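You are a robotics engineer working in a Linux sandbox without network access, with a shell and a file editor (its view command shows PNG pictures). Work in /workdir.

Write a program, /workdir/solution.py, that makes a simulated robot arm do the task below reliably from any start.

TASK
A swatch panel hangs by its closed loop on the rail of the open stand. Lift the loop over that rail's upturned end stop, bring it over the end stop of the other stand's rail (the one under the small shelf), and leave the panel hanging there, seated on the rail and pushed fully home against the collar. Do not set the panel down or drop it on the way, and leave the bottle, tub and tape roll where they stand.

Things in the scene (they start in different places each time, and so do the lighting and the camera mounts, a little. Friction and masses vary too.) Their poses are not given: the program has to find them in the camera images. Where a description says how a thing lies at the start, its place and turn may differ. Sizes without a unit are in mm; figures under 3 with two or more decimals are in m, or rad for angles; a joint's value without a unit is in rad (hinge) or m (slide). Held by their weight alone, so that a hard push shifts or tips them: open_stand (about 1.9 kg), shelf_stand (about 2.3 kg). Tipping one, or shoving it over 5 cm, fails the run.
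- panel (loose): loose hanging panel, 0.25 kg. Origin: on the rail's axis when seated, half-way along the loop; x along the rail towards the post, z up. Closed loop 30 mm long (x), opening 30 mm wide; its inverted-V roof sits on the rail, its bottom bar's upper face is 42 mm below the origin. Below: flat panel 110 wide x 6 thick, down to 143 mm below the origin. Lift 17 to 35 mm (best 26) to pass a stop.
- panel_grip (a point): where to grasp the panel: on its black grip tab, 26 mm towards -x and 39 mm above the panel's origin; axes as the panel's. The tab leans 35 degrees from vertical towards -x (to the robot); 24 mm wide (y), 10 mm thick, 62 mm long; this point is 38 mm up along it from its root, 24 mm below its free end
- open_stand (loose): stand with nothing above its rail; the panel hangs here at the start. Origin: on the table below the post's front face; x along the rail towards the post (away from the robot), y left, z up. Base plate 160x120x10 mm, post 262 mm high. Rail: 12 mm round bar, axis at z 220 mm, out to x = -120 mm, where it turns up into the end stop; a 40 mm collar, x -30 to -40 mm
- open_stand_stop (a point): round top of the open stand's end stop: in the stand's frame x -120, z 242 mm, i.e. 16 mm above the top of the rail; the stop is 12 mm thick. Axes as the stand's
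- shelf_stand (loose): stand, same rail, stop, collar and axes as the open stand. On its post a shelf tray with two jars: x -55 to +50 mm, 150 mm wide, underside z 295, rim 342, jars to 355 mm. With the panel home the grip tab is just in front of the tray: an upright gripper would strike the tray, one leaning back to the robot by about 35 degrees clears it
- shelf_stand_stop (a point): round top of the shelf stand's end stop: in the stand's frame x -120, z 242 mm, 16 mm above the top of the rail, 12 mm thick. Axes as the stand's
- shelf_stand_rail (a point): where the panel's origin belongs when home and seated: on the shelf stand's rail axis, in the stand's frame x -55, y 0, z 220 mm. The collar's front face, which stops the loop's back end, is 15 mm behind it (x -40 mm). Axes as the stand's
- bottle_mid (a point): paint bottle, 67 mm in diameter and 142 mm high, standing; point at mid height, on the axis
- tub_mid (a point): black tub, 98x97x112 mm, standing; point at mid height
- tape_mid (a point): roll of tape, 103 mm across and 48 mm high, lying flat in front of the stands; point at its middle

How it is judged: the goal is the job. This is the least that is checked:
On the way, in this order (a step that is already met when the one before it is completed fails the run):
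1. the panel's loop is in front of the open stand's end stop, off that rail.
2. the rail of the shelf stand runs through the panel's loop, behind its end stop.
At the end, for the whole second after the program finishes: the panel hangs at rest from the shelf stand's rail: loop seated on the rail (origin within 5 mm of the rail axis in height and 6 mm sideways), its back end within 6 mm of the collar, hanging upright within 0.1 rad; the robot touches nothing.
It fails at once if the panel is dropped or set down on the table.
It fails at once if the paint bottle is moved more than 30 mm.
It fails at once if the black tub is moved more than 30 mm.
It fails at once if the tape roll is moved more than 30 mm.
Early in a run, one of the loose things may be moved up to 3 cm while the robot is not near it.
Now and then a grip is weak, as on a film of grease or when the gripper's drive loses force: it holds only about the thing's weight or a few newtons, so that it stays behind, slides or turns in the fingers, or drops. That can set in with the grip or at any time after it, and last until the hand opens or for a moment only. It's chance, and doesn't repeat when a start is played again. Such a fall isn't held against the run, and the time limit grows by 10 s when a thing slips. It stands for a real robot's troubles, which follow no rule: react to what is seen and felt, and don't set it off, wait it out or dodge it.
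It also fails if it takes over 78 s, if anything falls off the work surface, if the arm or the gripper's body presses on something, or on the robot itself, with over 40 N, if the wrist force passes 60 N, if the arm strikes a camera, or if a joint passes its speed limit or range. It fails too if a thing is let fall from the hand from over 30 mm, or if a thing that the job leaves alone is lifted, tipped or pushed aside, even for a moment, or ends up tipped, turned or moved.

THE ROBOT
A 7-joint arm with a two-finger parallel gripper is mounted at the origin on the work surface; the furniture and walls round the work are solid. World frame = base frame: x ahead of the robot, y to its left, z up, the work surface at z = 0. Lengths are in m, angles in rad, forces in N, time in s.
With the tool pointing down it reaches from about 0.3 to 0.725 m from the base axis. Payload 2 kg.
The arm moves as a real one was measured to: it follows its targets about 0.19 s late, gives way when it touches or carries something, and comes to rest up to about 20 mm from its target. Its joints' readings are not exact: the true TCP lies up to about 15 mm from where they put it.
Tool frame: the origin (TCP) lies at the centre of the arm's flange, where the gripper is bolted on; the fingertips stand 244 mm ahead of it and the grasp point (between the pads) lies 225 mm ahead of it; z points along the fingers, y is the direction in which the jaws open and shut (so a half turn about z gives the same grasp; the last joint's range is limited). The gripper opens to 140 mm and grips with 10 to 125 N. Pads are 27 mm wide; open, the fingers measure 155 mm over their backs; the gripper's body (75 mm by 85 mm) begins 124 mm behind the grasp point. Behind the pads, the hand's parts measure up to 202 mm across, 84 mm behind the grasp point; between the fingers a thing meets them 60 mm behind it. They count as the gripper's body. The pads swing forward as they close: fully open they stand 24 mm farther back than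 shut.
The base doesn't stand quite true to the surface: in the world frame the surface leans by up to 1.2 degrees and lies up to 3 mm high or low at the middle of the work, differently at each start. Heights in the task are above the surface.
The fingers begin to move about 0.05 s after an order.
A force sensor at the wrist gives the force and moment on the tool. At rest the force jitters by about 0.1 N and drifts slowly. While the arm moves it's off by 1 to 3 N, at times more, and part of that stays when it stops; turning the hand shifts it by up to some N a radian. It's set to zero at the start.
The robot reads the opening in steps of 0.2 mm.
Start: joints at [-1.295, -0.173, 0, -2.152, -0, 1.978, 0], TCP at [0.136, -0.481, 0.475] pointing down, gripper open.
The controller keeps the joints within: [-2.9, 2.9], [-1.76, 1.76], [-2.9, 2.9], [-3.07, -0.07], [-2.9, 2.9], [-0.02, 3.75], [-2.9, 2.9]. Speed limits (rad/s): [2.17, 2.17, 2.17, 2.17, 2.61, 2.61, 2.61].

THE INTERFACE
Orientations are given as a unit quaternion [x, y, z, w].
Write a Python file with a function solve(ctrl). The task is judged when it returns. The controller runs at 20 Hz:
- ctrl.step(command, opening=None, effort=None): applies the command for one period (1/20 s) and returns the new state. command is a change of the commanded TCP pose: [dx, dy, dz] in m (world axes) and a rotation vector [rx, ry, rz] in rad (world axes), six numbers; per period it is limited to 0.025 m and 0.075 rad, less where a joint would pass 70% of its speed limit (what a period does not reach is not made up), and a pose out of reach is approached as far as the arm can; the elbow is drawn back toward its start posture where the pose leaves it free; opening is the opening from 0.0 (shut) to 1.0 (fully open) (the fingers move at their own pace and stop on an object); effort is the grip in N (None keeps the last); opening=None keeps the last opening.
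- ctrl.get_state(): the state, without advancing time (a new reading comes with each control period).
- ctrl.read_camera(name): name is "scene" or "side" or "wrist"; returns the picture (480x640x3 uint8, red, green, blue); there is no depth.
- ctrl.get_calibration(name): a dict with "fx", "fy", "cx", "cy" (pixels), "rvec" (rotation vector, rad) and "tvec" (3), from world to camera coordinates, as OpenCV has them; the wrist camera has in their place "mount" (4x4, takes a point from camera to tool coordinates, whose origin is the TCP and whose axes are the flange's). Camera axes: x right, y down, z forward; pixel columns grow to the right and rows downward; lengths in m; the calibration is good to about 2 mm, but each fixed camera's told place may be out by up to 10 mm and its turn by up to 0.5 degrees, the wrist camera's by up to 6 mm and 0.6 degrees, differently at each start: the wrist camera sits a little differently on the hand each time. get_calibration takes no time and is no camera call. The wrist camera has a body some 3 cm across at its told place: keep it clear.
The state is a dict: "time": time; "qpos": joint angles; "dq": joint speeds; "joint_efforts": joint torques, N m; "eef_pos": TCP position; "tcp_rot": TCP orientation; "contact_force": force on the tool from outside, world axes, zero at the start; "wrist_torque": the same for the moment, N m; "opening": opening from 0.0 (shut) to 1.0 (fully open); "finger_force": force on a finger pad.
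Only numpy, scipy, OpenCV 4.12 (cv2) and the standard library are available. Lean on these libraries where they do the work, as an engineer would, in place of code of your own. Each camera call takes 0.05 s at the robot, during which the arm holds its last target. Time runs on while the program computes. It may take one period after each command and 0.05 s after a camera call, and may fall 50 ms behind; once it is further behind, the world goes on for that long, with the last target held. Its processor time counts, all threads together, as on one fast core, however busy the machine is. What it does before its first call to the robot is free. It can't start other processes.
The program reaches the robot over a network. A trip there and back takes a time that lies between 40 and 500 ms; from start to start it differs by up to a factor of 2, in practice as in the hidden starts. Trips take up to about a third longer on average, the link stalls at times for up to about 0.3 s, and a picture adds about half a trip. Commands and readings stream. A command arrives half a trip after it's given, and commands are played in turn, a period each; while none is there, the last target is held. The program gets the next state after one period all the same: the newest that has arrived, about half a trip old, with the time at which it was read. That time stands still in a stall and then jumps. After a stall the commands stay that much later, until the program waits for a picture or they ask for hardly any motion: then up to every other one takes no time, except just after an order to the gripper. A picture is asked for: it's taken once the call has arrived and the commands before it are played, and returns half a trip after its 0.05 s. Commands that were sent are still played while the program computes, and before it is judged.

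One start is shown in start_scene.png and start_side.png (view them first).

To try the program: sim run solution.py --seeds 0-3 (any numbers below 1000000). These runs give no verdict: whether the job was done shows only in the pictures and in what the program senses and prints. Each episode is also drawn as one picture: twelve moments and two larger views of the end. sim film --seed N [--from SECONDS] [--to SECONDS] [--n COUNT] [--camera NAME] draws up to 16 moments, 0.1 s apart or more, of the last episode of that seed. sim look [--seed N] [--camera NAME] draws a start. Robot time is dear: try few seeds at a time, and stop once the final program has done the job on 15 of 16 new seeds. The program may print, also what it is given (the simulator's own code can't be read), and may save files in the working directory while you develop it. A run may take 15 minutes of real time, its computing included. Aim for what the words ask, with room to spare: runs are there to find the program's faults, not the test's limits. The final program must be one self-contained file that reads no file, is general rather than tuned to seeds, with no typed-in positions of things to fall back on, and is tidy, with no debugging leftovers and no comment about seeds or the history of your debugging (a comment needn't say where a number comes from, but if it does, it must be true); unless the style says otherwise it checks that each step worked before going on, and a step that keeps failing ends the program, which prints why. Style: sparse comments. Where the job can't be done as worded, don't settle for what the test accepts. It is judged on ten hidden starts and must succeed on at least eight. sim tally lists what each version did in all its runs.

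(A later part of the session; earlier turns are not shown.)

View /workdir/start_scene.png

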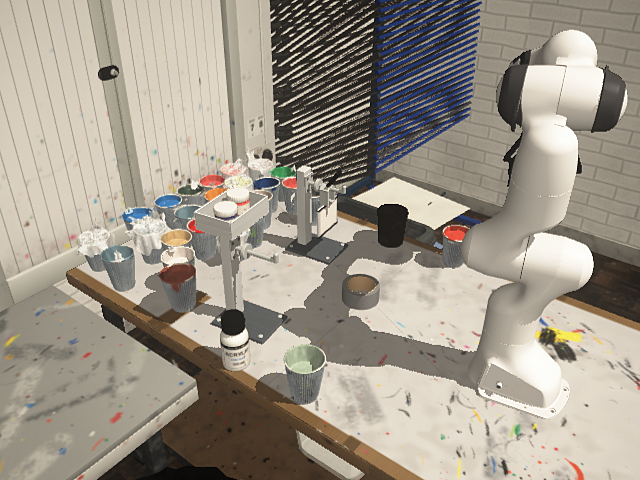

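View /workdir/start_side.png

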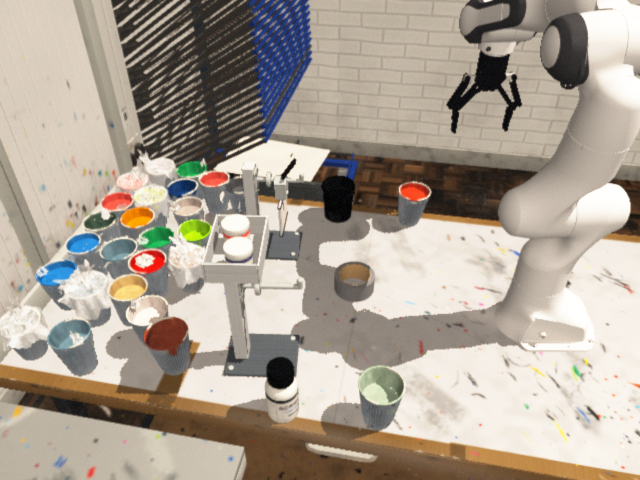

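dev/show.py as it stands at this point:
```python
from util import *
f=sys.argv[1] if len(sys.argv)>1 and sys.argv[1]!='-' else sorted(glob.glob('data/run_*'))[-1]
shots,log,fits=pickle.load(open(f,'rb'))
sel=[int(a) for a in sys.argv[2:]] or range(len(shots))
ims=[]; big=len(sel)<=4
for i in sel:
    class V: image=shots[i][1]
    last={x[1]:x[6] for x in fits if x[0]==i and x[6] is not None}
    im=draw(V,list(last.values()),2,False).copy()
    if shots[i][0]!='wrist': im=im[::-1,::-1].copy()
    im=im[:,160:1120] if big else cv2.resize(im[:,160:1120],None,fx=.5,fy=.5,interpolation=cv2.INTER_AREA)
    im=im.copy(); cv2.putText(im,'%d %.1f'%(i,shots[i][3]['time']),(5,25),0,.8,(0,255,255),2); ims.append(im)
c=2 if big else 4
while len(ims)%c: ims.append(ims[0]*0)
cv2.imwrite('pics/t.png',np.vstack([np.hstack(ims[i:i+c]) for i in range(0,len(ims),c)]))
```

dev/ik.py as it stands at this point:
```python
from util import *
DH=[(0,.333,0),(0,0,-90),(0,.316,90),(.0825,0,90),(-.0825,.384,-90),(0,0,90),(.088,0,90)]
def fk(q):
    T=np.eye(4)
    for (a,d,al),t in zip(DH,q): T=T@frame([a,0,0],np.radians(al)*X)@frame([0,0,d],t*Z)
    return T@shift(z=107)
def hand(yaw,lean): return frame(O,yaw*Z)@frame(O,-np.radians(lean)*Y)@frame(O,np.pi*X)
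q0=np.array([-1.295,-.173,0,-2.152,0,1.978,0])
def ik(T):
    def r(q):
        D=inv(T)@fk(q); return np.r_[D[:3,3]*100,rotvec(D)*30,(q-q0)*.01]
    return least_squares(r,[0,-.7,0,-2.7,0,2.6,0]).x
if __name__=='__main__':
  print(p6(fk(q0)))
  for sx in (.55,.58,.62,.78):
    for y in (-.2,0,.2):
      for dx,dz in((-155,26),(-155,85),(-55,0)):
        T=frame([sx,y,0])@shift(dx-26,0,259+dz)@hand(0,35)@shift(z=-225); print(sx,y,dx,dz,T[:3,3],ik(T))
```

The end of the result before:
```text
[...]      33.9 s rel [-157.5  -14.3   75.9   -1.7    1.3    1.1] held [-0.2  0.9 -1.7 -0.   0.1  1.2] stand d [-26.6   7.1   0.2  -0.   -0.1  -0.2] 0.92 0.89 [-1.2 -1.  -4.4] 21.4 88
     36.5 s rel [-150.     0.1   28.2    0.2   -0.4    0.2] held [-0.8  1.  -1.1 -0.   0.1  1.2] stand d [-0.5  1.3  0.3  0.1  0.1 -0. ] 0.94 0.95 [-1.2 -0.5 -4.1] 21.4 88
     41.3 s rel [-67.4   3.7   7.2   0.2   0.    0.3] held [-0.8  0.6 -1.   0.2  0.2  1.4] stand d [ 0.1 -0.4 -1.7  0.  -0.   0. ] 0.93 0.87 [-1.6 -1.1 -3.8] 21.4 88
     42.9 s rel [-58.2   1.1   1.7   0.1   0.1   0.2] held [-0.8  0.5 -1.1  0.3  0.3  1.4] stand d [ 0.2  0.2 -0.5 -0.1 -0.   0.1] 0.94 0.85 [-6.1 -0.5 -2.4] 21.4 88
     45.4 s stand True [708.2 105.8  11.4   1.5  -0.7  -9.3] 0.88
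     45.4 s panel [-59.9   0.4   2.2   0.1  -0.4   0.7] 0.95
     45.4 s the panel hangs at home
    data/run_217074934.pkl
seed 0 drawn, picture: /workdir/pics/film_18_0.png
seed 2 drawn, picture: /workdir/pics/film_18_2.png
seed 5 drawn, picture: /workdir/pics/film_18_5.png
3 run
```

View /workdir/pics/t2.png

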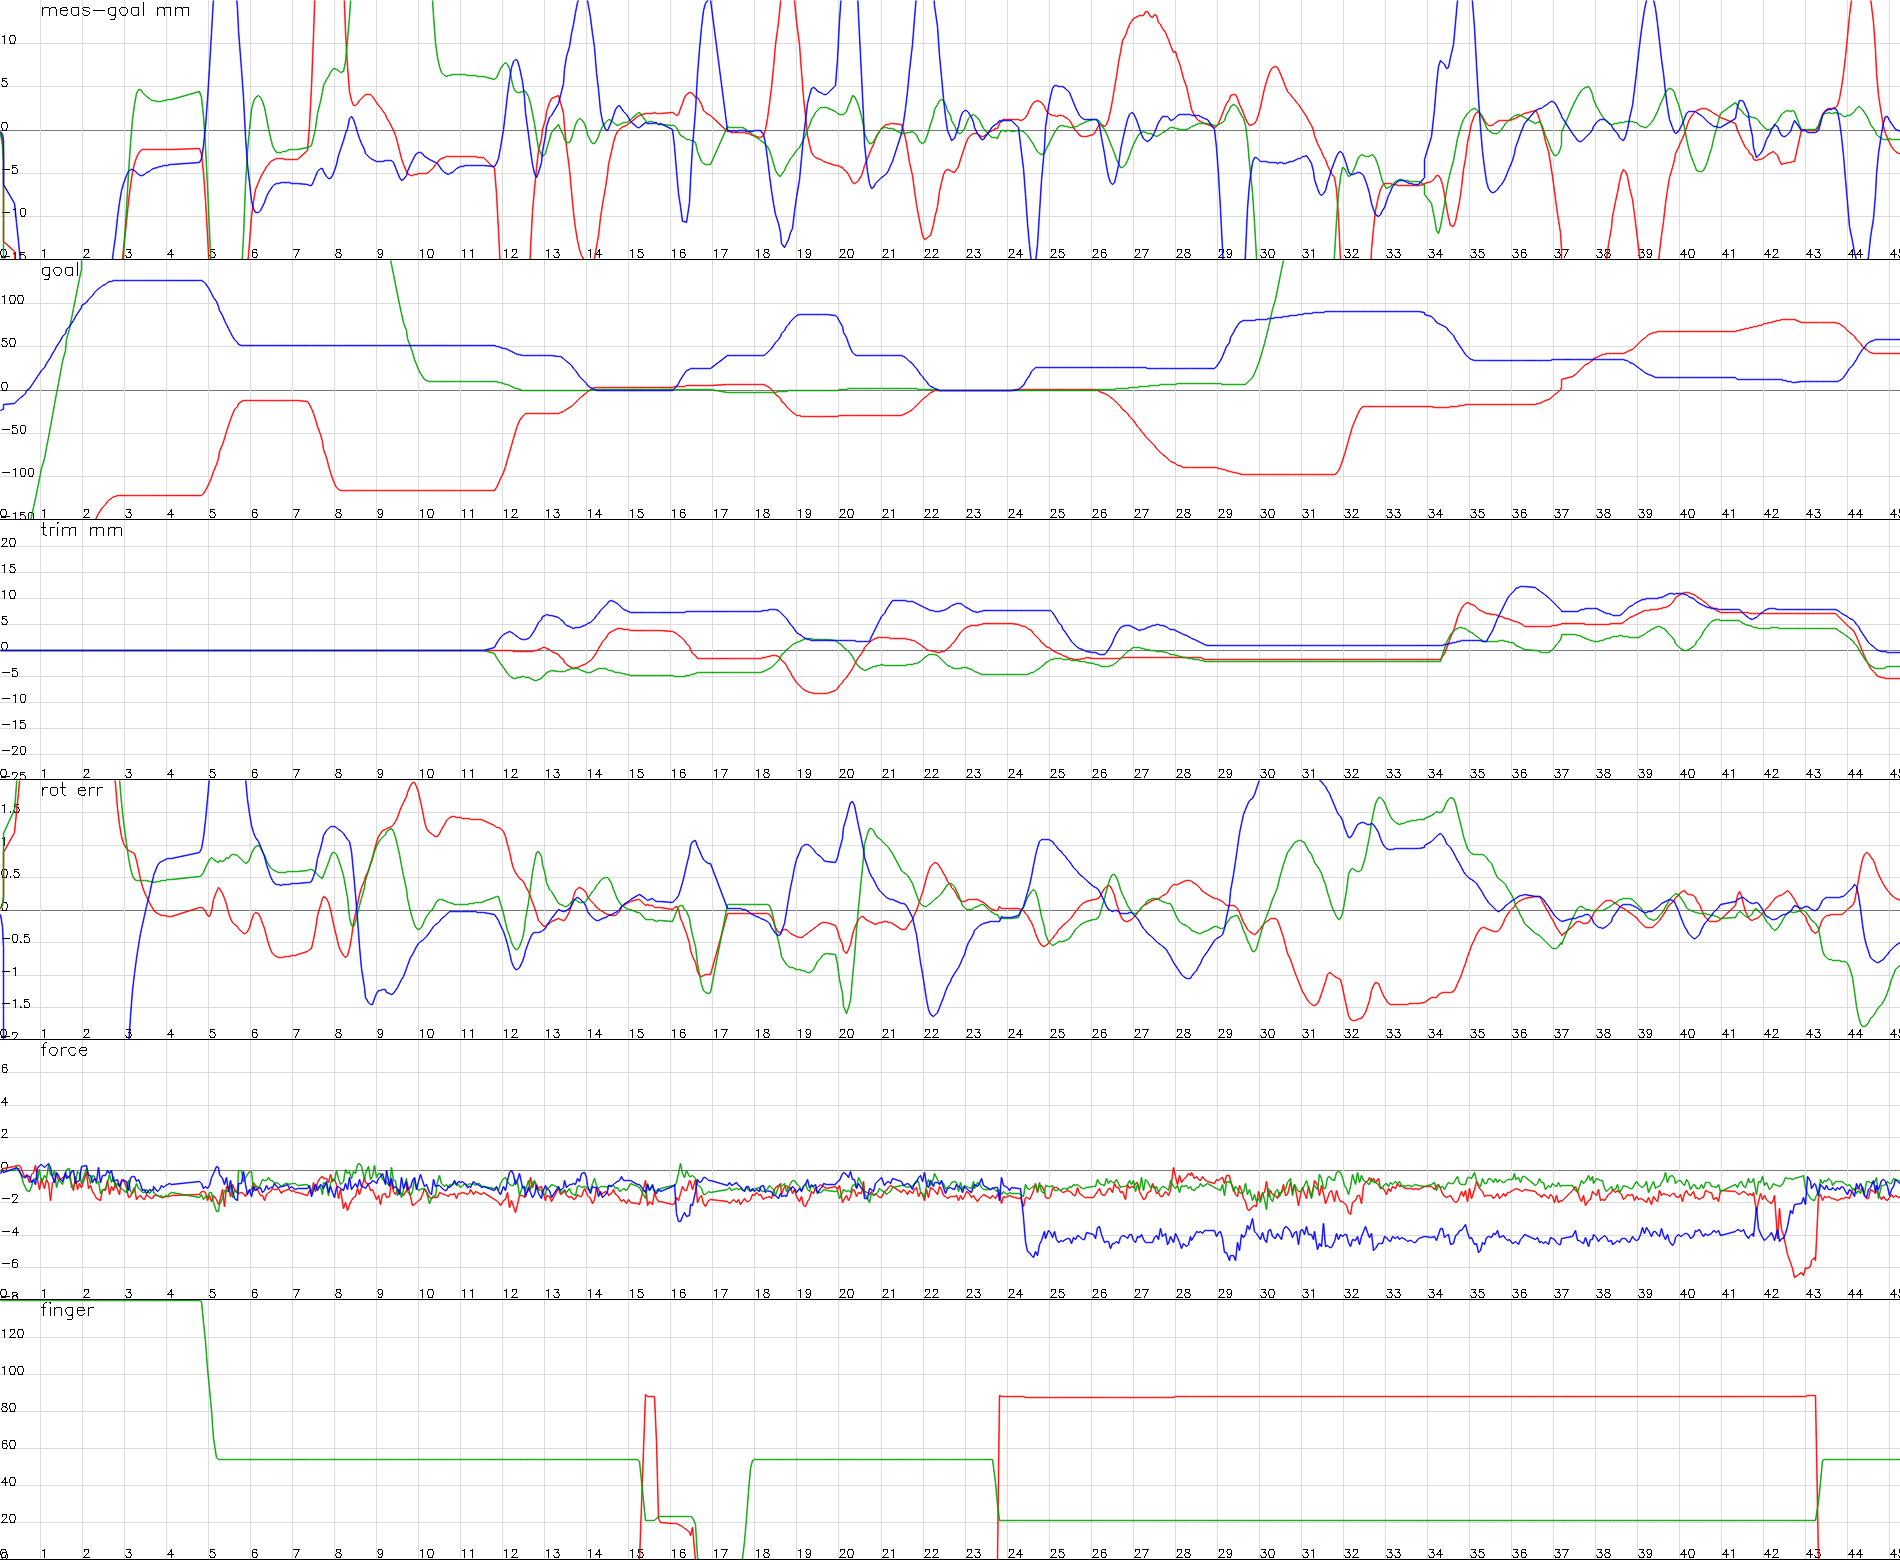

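```bash
cd /workdir; python3 dev/plot.py data/run_217026391.pkl 13 35; python3 dev/show.py data/run_217074934.pkl 0 6 7 8 9 10 15 16 17 18 19 20
```

View /workdir/pics/t2.png

View /workdir/pics/t.png

```text
Traceback (most recent call last):
  File "/workdir/dev/show.py", line 7, in <module>
    class V: image=shots[i][1]
  File "/workdir/dev/show.py", line 7, in V
    class V: image=shots[i][1]
                   ~~~~~^^^
IndexError: list index out of range
```

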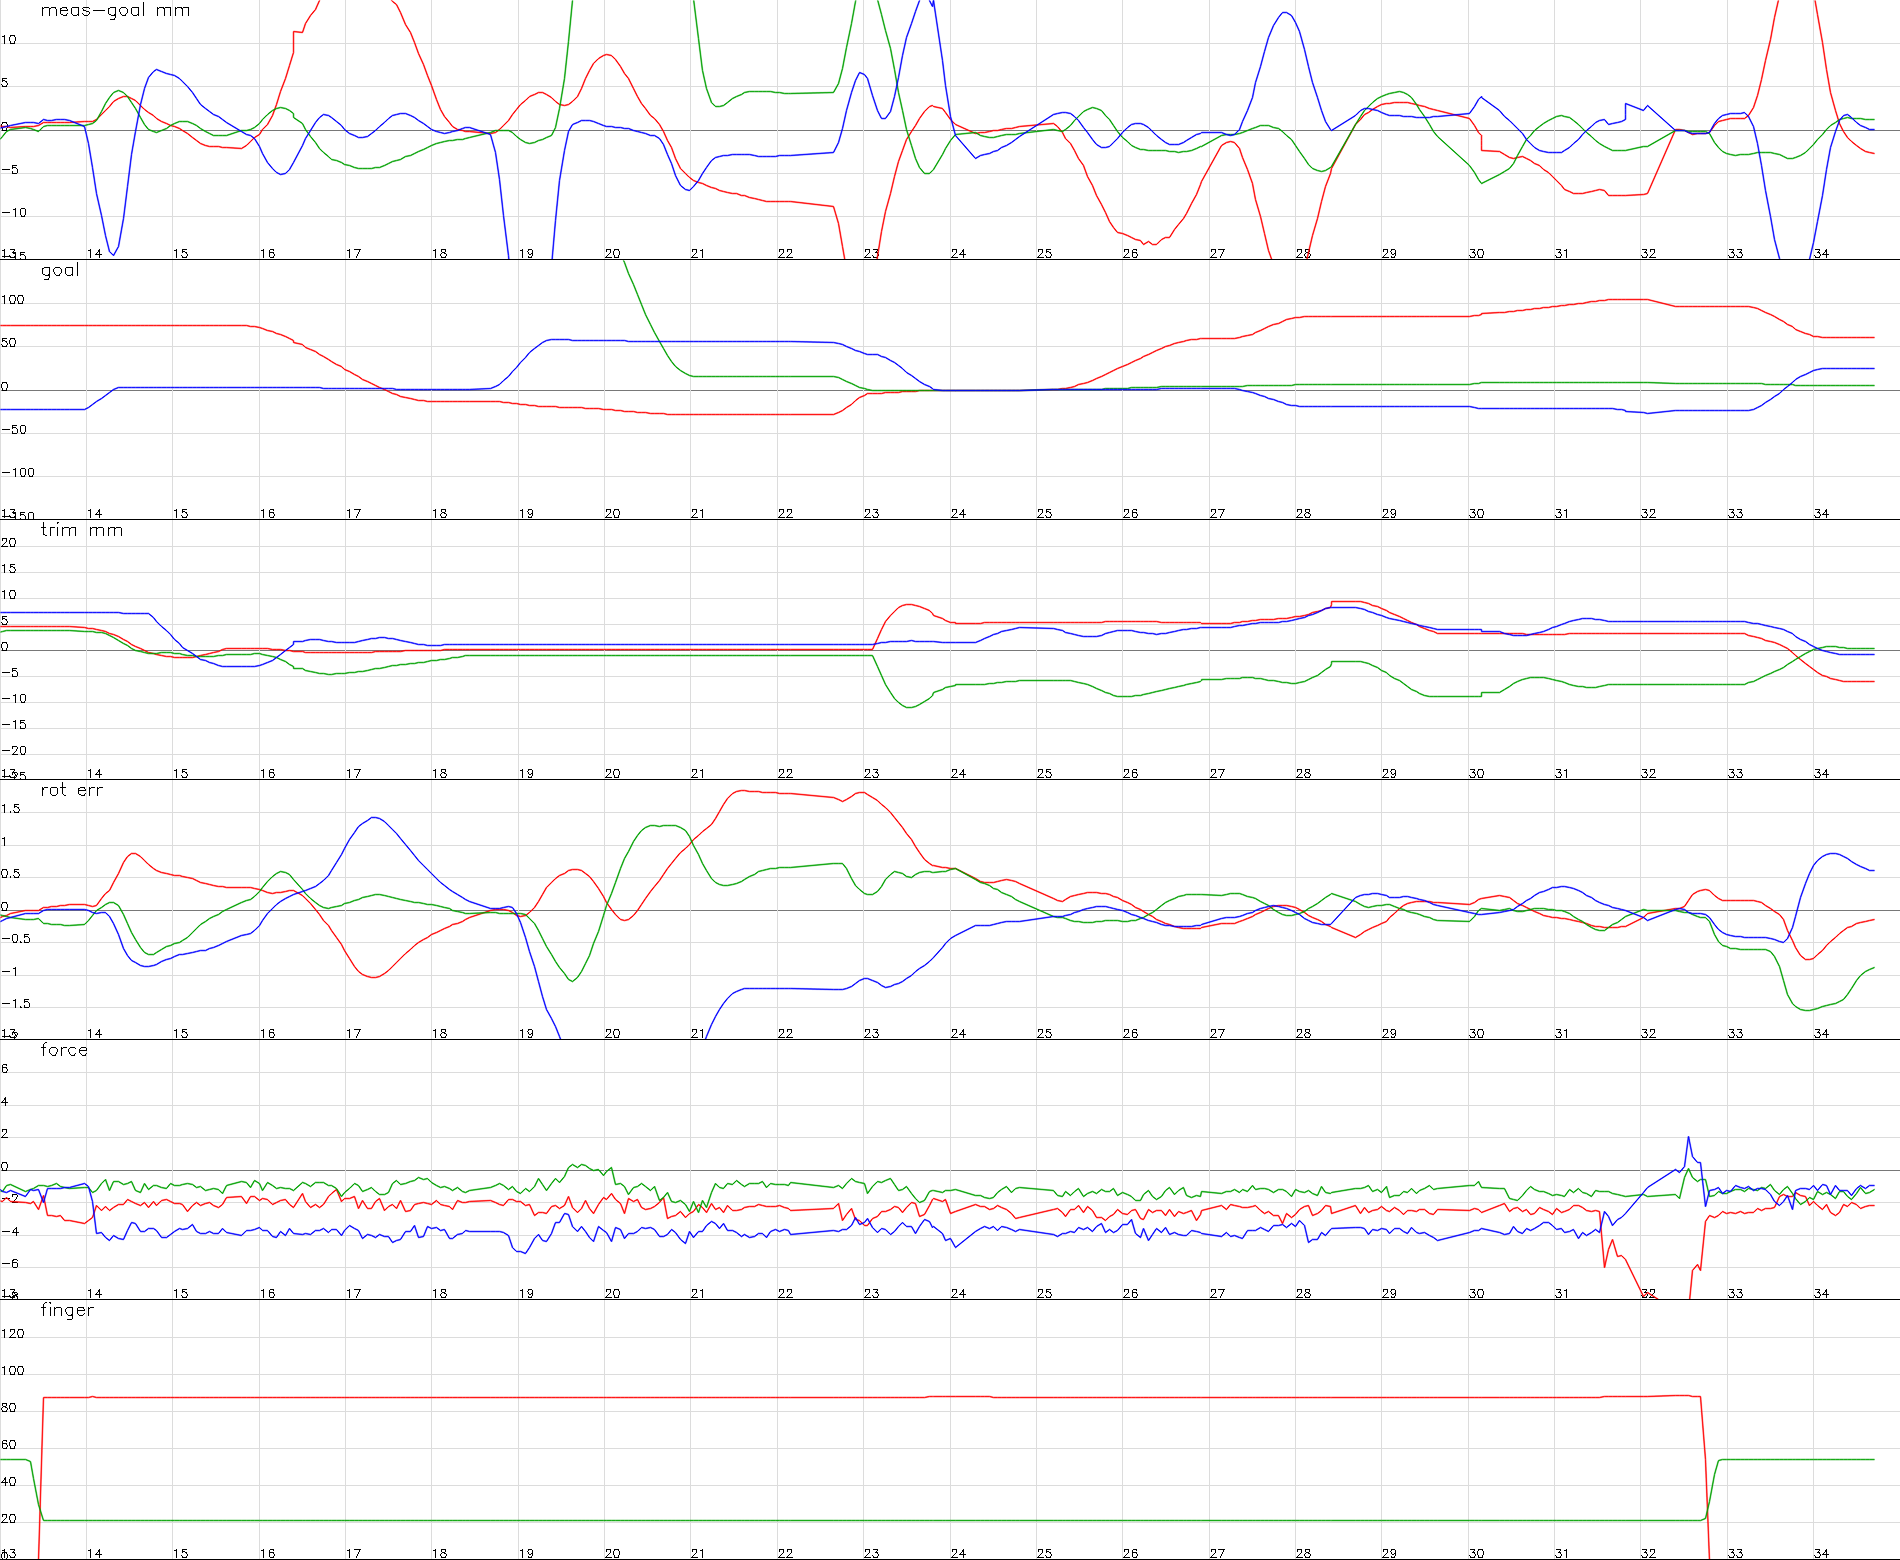

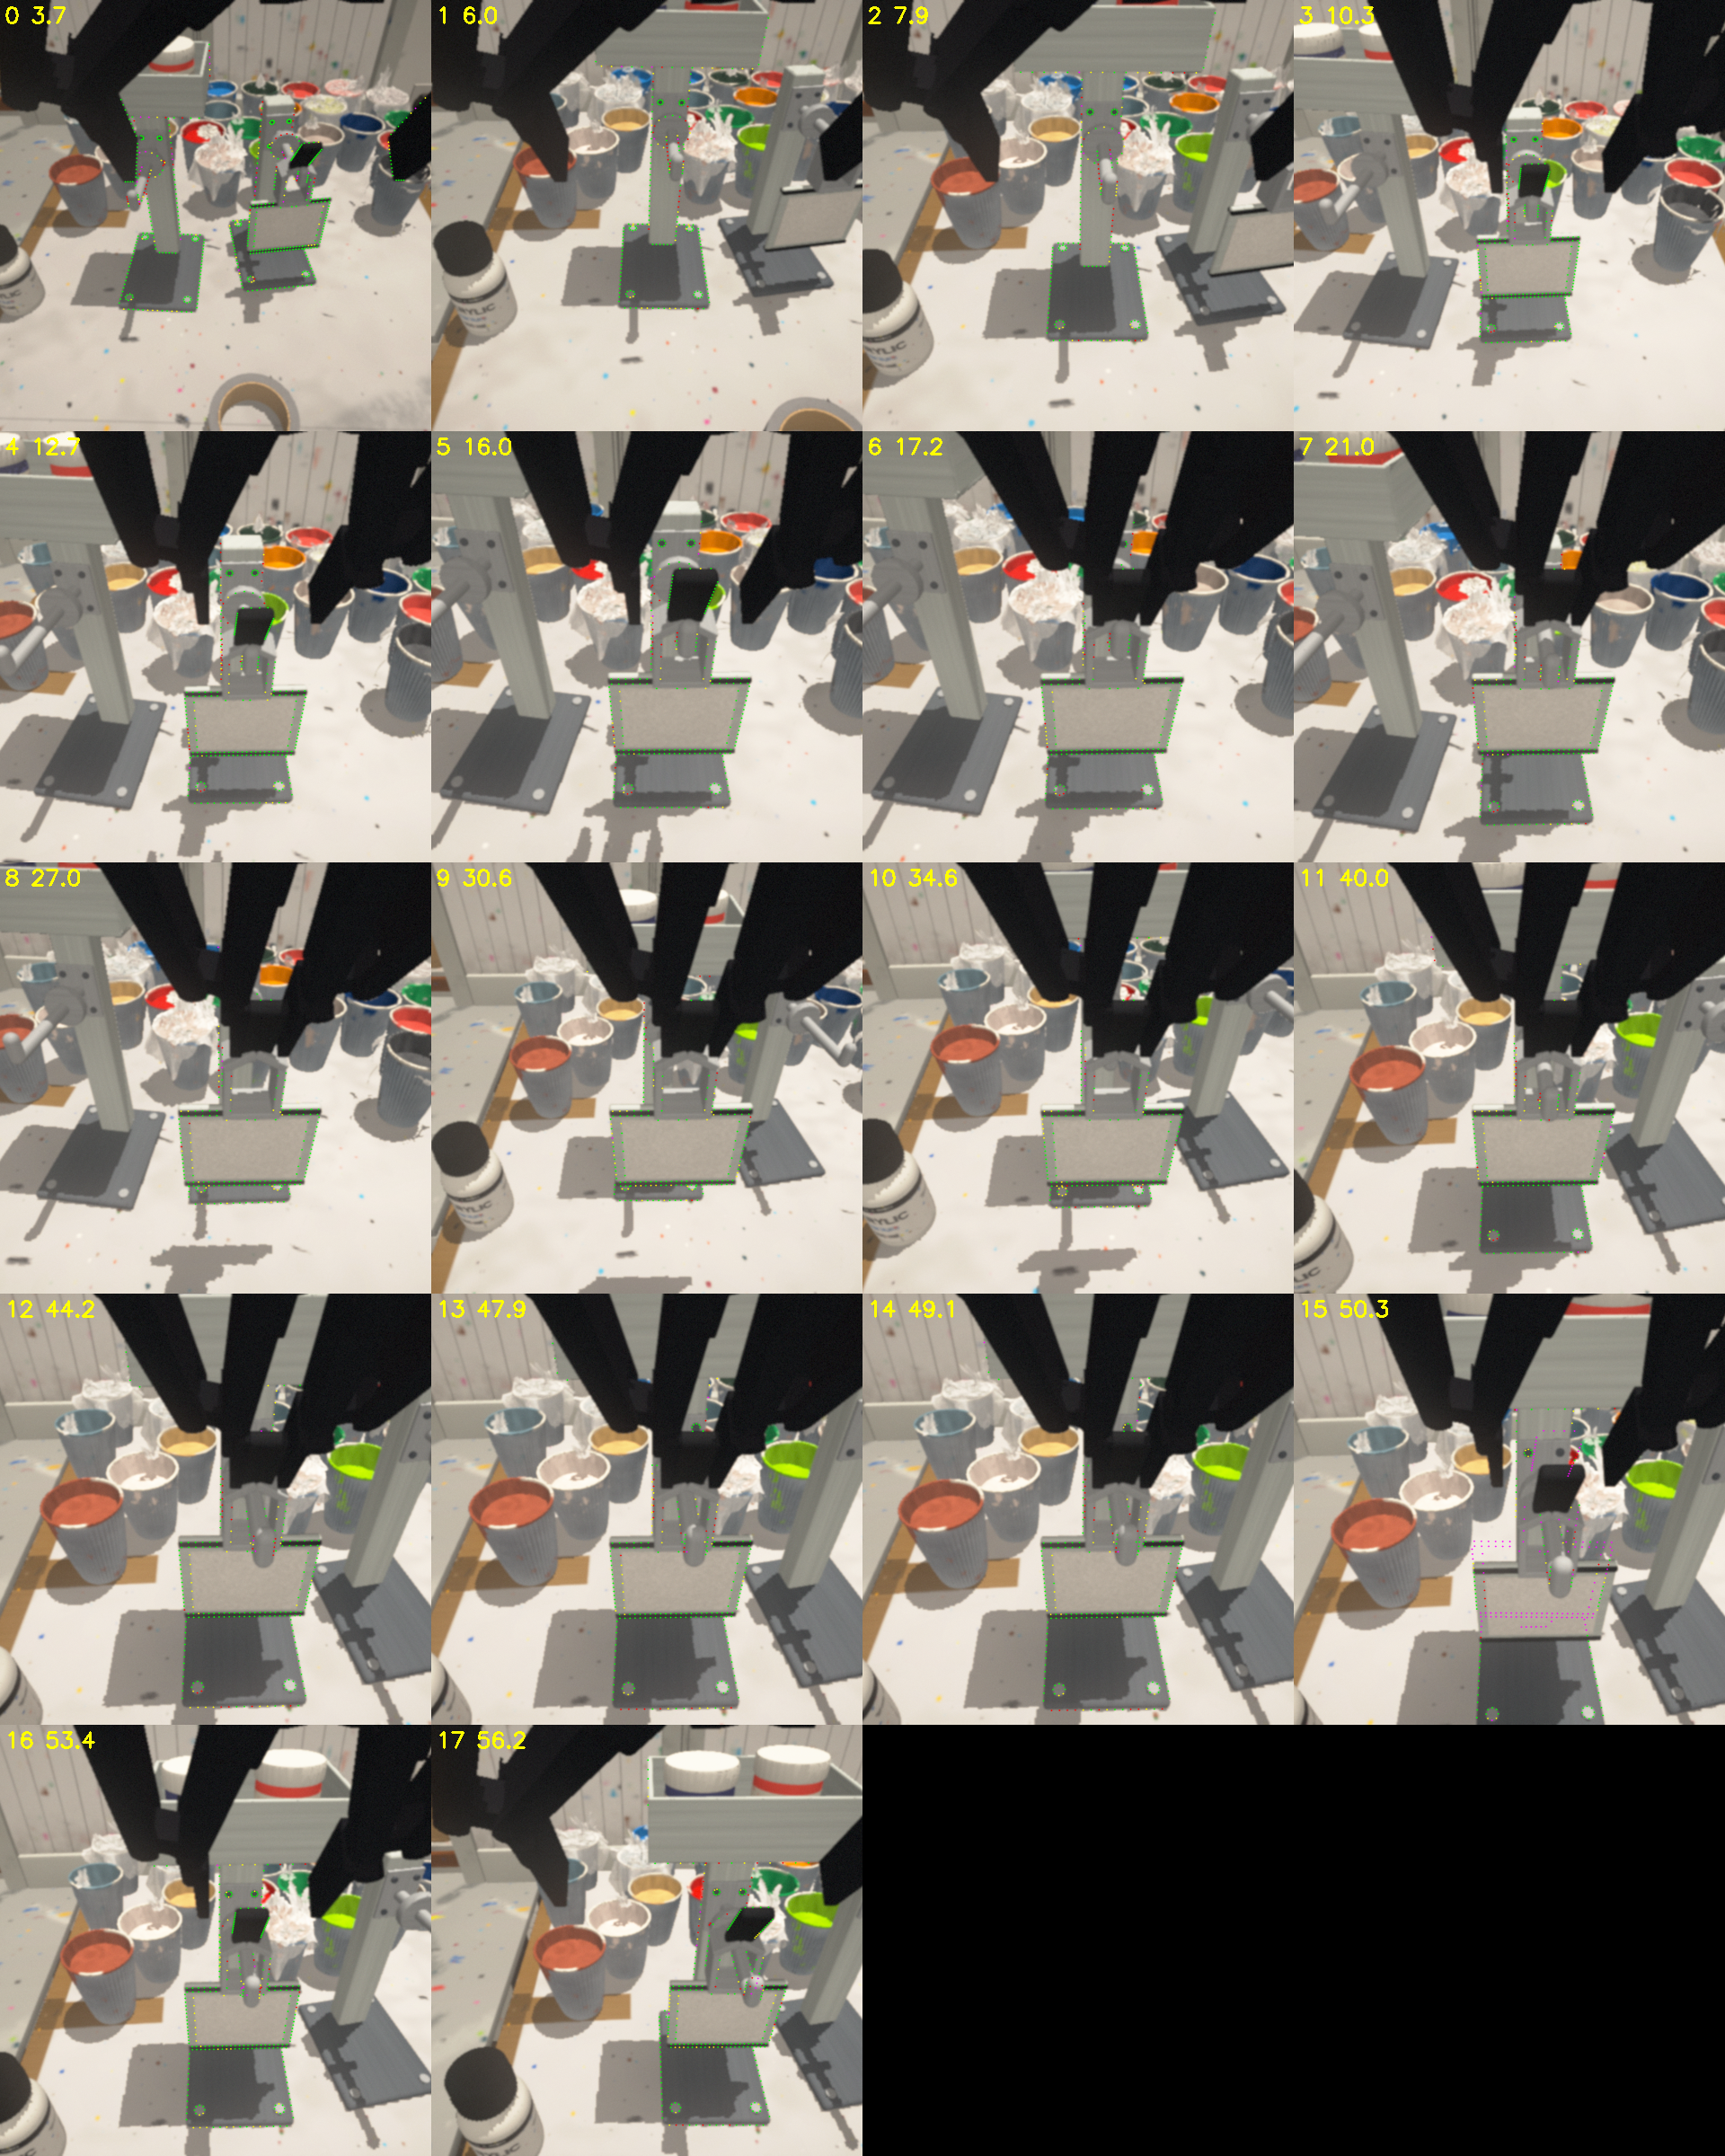

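```bash
cd /workdir; cat > dev/ident.py <<'E'
from ik import *
def fkj(q):
    T=np.eye(4); A=[]
    for (a,d,al),t in zip(DH,q): T=T@frame([a,0,0],np.radians(al)*X)@frame([0,0,d],t*Z); A.append(T)
    T=T@shift(z=107); return T,np.array([np.r_[np.cross(a[:3,2],T[:3,3]-a[:3,3]),a[:3,2]] for a in A]).T
def load(f):
    shots,log,fits=pickle.load(open(f,'rb'))
    T=tcp(log[0][2]); C=[]
    for l in log:
        T=T.copy(); T[:3,3]+=l[0][:3]; T[:3,:3]=frame(O,l[0][3:])[:3,:3]@T[:3,:3]; C.append(T)
    return log,C
if __name__=='__main__':
  data=[]
  for f in sorted(glob.glob('data/run_*')):
    log,C=load(f); t=np.array([l[2]['time'] for l in log])
    for i in range(80,len(log)):
        s=log[i][2]; dt=np.diff(t[i-20:i+1])
        if dt.min()<.02 or dt[-8:].max()>.08 or abs(s['dq']).max()>.15: continue
        T,J=fkj(s['qpos']); 
        E=[np.r_[C[i-k][:3,3]-T[:3,3],rotvec(C[i-k]@inv(T))] for k in range(7)]
        data.append((J,s['dq'],np.array(E),s['contact_force']-log[75][2]['contact_force'],float(s['finger_force']>5),s['qpos'],T))
  print(len(data))
  J=np.array([d[0] for d in data]); dq=np.array([d[1] for d in data]); E=np.array([d[2] for d in data]); hold=np.array([d[4] for d in data]); TT=np.array([d[6] for d in data])
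  print('dq quantiles',np.quantile(abs(dq),[.1,.25,.5,.75,.9],axis=0)*1000)
  lever=TT[:,:3,2]*.27
  def tip(e): return e[:,:3]+np.cross(e[:,3:],lever)
  Wt=np.array([1,1,1,.25,.25,.25])
  for k in (2,3,4):
   for eps in (.003,.01,.02):
    S=np.tanh(dq/eps); Fz=np.einsum('nij,ni->nj',J,np.c_[np.tile([0,0,2.5],(len(J),1)),np.cross(lever,[0,0,2.5])])*hold[:,None]
    A=np.concatenate([J*S[:,None],J*dq[:,None],J*Fz[:,None],J],2); y=E[:,k]
    x=np.linalg.lstsq((A*Wt[None,:,None]).reshape(-1,28),(y*Wt).ravel(),rcond=None)[0]; r=y-A@x
    print(k,eps,'tip sd',tip(y).std(0)*1e3,'->',tip(r).std(0)*1e3,'rot',np.degrees(y[:,3:].std(0)),np.degrees(r[:,3:].std(0)))
    if eps==.01: print(x.reshape(4,7)*1e3)
E
python3 dev/ident.py
```

```text
1307
dq quantiles [[ 0.7   0.69  0.95  0.41  0.96  0.44  0.88]
 [ 1.98  1.91  2.62  1.17  2.98  1.1   2.77]
 [10.16 11.5  13.62  3.52 22.2   2.78 17.86]
 [30.11 46.15 31.37 26.89 51.54 16.67 47.08]
 [61.63 97.46 61.75 61.35 89.57 49.04 76.38]]
2 0.003 tip sd [8.91 4.18 5.9 ] -> [5.32 2.61 3.46] rot [0.62 0.94 0.62] [0.35 0.62 0.4 ]
2 0.01 tip sd [8.91 4.18 5.9 ] -> [5.14 2.54 3.48] rot [0.62 0.94 0.62] [0.35 0.6  0.39]
[[  3.44   6.7    2.29   6.6    7.2   10.28  17.89]
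 [198.25 226.31 192.06 212.34 154.13 352.31 174.39]
 [  0.     3.78  10.73   3.82 -14.74  11.08   0.  ]
 [ -2.22   0.48   1.01   9.52  -9.73  -3.85   8.95]]
2 0.02 tip sd [8.91 4.18 5.9 ] -> [5.19 2.57 3.47] rot [0.62 0.94 0.62] [0.35 0.61 0.4 ]
3 0.003 tip sd [8.39 3.92 5.71] -> [5.06 2.41 3.18] rot [0.61 0.94 0.6 ] [0.34 0.61 0.39]
3 0.01 tip sd [8.39 3.92 5.71] -> [4.88 2.33 3.21] rot [0.61 0.94 0.6 ] [0.34 0.59 0.38]
[[  3.64   6.33   2.62   6.65   7.33  10.    17.87]
 [157.71 196.95 146.84 179.42 117.79 316.23 138.81]
 [  0.     3.92  10.34   3.92 -16.13  10.56   0.  ]
 [ -2.35   0.74   1.1    9.52  -9.68  -3.62   8.91]]
3 0.02 tip sd [8.39 3.92 5.71] -> [4.92 2.35 3.2 ] rot [0.61 0.94 0.6 ] [0.34 0.6  0.39]
4 0.003 tip sd [7.93 3.72 5.56] -> [4.91 2.28 2.99] rot [0.61 0.93 0.59] [0.34 0.6  0.38]
4 0.01 tip sd [7.93 3.72 5.56] -> [4.72 2.19 3.03] rot [0.61 0.93 0.59] [0.33 0.58 0.37]
[[  3.76   6.08   2.86   6.74   7.41   9.75  17.82]
 [116.52 163.07 102.04 141.26  80.35 279.48 101.96]
 [  0.     3.98   9.96   4.02 -17.31  10.1    0.  ]
 [ -2.47   0.88   1.2    9.47  -9.62  -3.4    8.86]]
4 0.02 tip sd [7.93 3.72 5.56] -> [4.77 2.21 3.02] rot [0.61 0.93 0.59] [0.33 0.59 0.38]
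```

```bash
cd /workdir; cat > dev/ident2.py <<'E'
from ident import *
def ikstep(q,T,k):
    M,J=fkj(q); Jp=np.linalg.pinv(J); q=q+(np.eye(7)-Jp@J)@(k*(q0-q))
    for _ in range(3):
        M,J=fkj(q); q=q+np.linalg.pinv(J)@np.r_[T[:3,3]-M[:3,3],rotvec(T@inv(M))]
    return q
def plant(p,qc,ext,qi,dt=.01):
    m,T,c,b,cm,eps=p
    q=qi.copy(); v=0*q; out=np.empty(qc.shape[:1]+np.broadcast(q,m).shape)
    for i in range(len(qc)):
        f=qc[i]-q+b+cm*ext[i]; u=m*v/dt+f; a=m/dt+T
        v=np.where(abs(u)>c+a*eps,(u-c*np.sign(u))/a,u/(a+c/eps)); q=q+v*dt; out[i]=q
    return out
if __name__=='__main__':
  runs=[load(f) for f in sorted(glob.glob('data/run_*'))]
  for k in (.02,.05,.1,.15,.2,.3):
    log,C=runs[1]; q=q0.copy(); Q=[]
    for T in C: q=ikstep(q,T,k); Q.append(q)
    Qm=np.array([l[2]['qpos'] for l in log]); d=np.array(Q)[:-5]-Qm[5:]; print(k,d.std(0)*1e3,d.mean(0)*1e3)
E
python3 dev/ident2.py
```

```text
0.02 [115.37  54.75 123.68  25.18 146.8   32.14 104.87] [-301.36  -43.24  295.77   23.02  373.36  -31.49 -275.51]
0.05 [136.92  51.68 140.92  25.56 157.9   27.1  116.62] [-294.9   -38.68  290.58   21.86  360.03  -27.16 -265.79]
0.1 [146.66  51.61 148.23  25.84 167.51  25.97 124.7 ] [-292.75  -37.6   288.91   21.56  356.43  -26.02 -263.08]
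0.15 [150.08  51.74 150.65  25.97 171.2   25.76 127.78] [-291.96  -37.32  288.26   21.47  355.29  -25.68 -262.21]
0.2 [151.79  51.84 151.83  26.04 173.09  25.71 129.37] [-291.54  -37.21  287.91   21.43  354.73  -25.53 -261.78]
0.3 [153.47  51.98 152.97  26.11 175.    25.72 130.97] [-291.1   -37.12  287.53   21.39  354.19  -25.39 -261.37]
```

```bash
cd /workdir; cat > dev/t4.py <<'E'
from ident2 import *
log,C=load(sorted(glob.glob('data/run_*'))[1])
for i in range(0,len(log),20):
    s=log[i][2]; q=s['qpos']; M,J=fkj(q); n=np.linalg.svd(J)[2][-1]; n*=np.sign(n[0])
    print('%.1f'%s['time'],q,'null res %.3f  vel %.4f'%(n@(q0-q),n@s['dq']),n,p6(inv(M)@tcp(s))[:3], p6(inv(C[i])@tcp(s))[:3])
E
python3 dev/t4.py
```

```text
0.0 [-1.29 -0.17  0.   -2.15 -0.    1.98 -0.  ] null res 0.000  vel -0.0007 [ 0.72  0.   -0.68  0.   -0.13 -0.    0.1 ] [ 0.   -0.   -0.03] [1.95 4.   0.89]
1.0 [-1.17 -0.46  0.03 -2.37  0.09  1.98 -0.12] null res -0.009  vel 0.0480 [ 0.69  0.01 -0.6  -0.01 -0.3   0.02  0.25] [ 0.   -0.   -0.03] [47.3  52.3  16.81]
2.0 [-0.69 -1.03  0.15 -2.65  0.3   1.98 -0.24] null res -0.013  vel 0.1899 [ 0.61  0.07 -0.4  -0.03 -0.5   0.15  0.44] [-0.   -0.   -0.03] [-1.87 51.06  3.13]
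3.0 [-0.32 -1.04  0.23 -2.66  0.34  2.18 -0.24] null res -0.129  vel 0.0908 [ 0.56  0.1  -0.37 -0.04 -0.56  0.16  0.44] [ 0.   -0.   -0.03] [-6.69  0.39  0.76]
4.0 [-0.23 -1.02  0.17 -2.66  0.25  2.2  -0.2 ] null res -0.277  vel 0.1519 [ 0.55  0.07 -0.39 -0.03 -0.57  0.11  0.45] [ 0.   -0.   -0.03] [-4.75  0.53  1.  ]
5.4 [-0.21 -0.85  0.03 -2.74  0.16  2.49 -0.18] null res -0.355  vel 0.1004 [ 0.47  0.01 -0.44 -0.02 -0.62  0.06  0.45] [ 0.   -0.   -0.03] [ -4.88 -27.53 -34.03]
6.5 [-0.23 -0.78 -0.03 -2.79  0.14  2.62 -0.18] null res -0.339  vel 0.0394 [ 0.42 -0.01 -0.45 -0.02 -0.64  0.04  0.45] [ 0.   -0.   -0.03] [42.02 -9.57 34.29]
7.5 [-0.22 -1.16  0.1  -2.95  0.15  2.41 -0.09] null res -0.267  vel -0.0020 [ 0.41  0.03 -0.41 -0.02 -0.66  0.06  0.47] [ 0.   -0.   -0.03] [12.8  60.22 11.64]
8.7 [-0.06 -1.21  0.42 -2.92  0.26  2.37  0.23] null res -0.187  vel 0.0099 [ 0.41  0.16 -0.37 -0.03 -0.66  0.11  0.48] [-0.   -0.   -0.03] [-18.25   7.65  -9.96]
9.6 [-0.13 -0.83  0.38 -2.78  0.18  2.56  0.24] null res -0.290  vel 0.0992 [ 0.42  0.12 -0.43 -0.02 -0.64  0.06  0.46] [ 0.   -0.   -0.03] [-8.7   3.29  6.1 ]
10.9 [-0.1  -0.75  0.35 -2.8   0.08  2.68  0.32] null res -0.375  vel 0.1463 [ 0.39  0.09 -0.44 -0.01 -0.66  0.02  0.47] [-0.   -0.   -0.03] [ -1.65   2.12 -19.47]
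11.9 [-0.1  -0.67  0.33 -2.8  -0.    2.76  0.37] null res -0.434  vel 0.0806 [ 0.37  0.08 -0.45  0.   -0.66 -0.    0.47] [-0.   -0.   -0.03] [-1.    3.88 -1.33]
13.2 [-0.06 -0.66  0.28 -2.8  -0.05  2.76  0.41] null res -0.514  vel 0.0887 [ 0.37  0.07 -0.45  0.01 -0.66 -0.01  0.47] [-0.   -0.   -0.03] [-10.93   2.91  21.8 ]
14.3 [-0.02 -0.71  0.25 -2.77 -0.09  2.7   0.44] null res -0.596  vel 0.0511 [ 0.4   0.07 -0.45  0.01 -0.65 -0.03  0.46] [-0.   -0.   -0.03] [ 1.14 -0.42 15.69]
15.3 [ 0.05 -0.86  0.23 -2.86 -0.1   2.62  0.49] null res -0.630  vel 0.0526 [ 0.38  0.07 -0.43  0.01 -0.66 -0.03  0.47] [-0.   -0.   -0.03] [12.39 -3.46 21.24]
16.3 [ 0.14 -1.05  0.22 -2.95 -0.11  2.51  0.54] null res -0.663  vel 0.0581 [ 0.37  0.08 -0.42  0.01 -0.68 -0.04  0.47] [-0.   -0.   -0.03] [-0.   -1.41 10.5 ]
17.3 [ 0.15 -1.06  0.21 -2.96 -0.14  2.51  0.56] null res -0.700  vel 0.0379 [ 0.37  0.07 -0.42  0.02 -0.68 -0.05  0.47] [-0.   -0.   -0.03] [-8.48  4.58  4.91]
18.5 [ 0.17 -1.02  0.19 -2.93 -0.17  2.51  0.58] null res -0.757  vel 0.0407 [ 0.38  0.07 -0.43  0.02 -0.67 -0.06  0.47] [-0.   -0.   -0.03] [-20.67   5.03  14.9 ]
19.5 [ 0.19 -1.01  0.14 -2.79 -0.18  2.39  0.57] null res -0.919  vel 0.1174 [ 0.47  0.06 -0.41  0.02 -0.63 -0.07  0.46] [-0.   -0.   -0.03] [-14.69 -60.5    6.39]
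20.5 [ 0.04 -1.06 -0.26 -2.81 -0.28  2.38  0.17] null res -0.995  vel -0.0825 [ 0.46 -0.1  -0.39  0.03 -0.63 -0.11  0.46] [ 0.   -0.   -0.03] [-37.2    1.65 -11.14]
21.5 [ 0.04 -0.69 -0.22 -2.62 -0.2   2.56  0.14] null res -0.934  vel -0.0690 [ 0.5  -0.07 -0.47  0.02 -0.59 -0.06  0.42] [ 0.   -0.   -0.03] [-11.46  -0.6    9.9 ]
22.7 [-0.01 -0.69 -0.18 -2.62 -0.13  2.56  0.09] null res -0.835  vel -0.0593 [ 0.5  -0.05 -0.47  0.01 -0.59 -0.04  0.42] [ 0.   -0.   -0.03] [-14.09  -1.33  -8.14]
23.7 [-0.05 -0.59 -0.17 -2.68 -0.1   2.72  0.03] null res -0.711  vel -0.0501 [ 0.45 -0.04 -0.49  0.01 -0.61 -0.03  0.43] [ 0.   -0.   -0.03] [ 1.46 -0.77 -2.23]
24.9 [-0.07 -0.56 -0.14 -2.69 -0.07  2.78  0.  ] null res -0.636  vel -0.0513 [ 0.43 -0.03 -0.48  0.01 -0.62 -0.02  0.44] [-0.   -0.   -0.03] [-19.92  -3.78  -0.73]
25.9 [-0.08 -0.43 -0.13 -2.58 -0.03  2.8  -0.02] null res -0.687  vel -0.0410 [ 0.5  -0.03 -0.53  0.   -0.55 -0.01  0.4 ] [ 0.   -0.   -0.03] [-23.15  -2.3   -3.91]
26.9 [-0.09 -0.37 -0.11 -2.53 -0.01  2.8  -0.03] null res -0.704  vel -0.0296 [ 0.53 -0.02 -0.56  0.   -0.51 -0.    0.37] [ 0.   -0.   -0.03] [-13.33  -2.4  -12.33]
28.1 [-0.09 -0.26 -0.1  -2.48  0.03  2.86 -0.06] null res -0.739  vel -0.0098 [ 0.58 -0.02 -0.61 -0.   -0.44  0.    0.32] [-0.   -0.   -0.03] [-12.22  -0.82   1.7 ]
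29.1 [-0.1  -0.22 -0.09 -2.46  0.03  2.88 -0.06] null res -0.749  vel -0.0179 [ 0.6  -0.01 -0.63 -0.   -0.4   0.    0.29] [-0.   -0.   -0.03] [-14.16  -1.74  -0.21]
30.3 [-0.1  -0.21 -0.08 -2.46  0.05  2.9  -0.07] null res -0.736  vel -0.0100 [ 0.6  -0.01 -0.63 -0.   -0.4   0.01  0.29] [ 0.   -0.   -0.03] [-4.5  -2.11  0.16]
31.3 [-0.11 -0.23 -0.07 -2.46  0.05  2.9  -0.07] null res -0.706  vel -0.0285 [ 0.59 -0.01 -0.62 -0.   -0.42  0.01  0.31] [-0.   -0.   -0.03] [ 8.81 -0.36 51.7 ]
```

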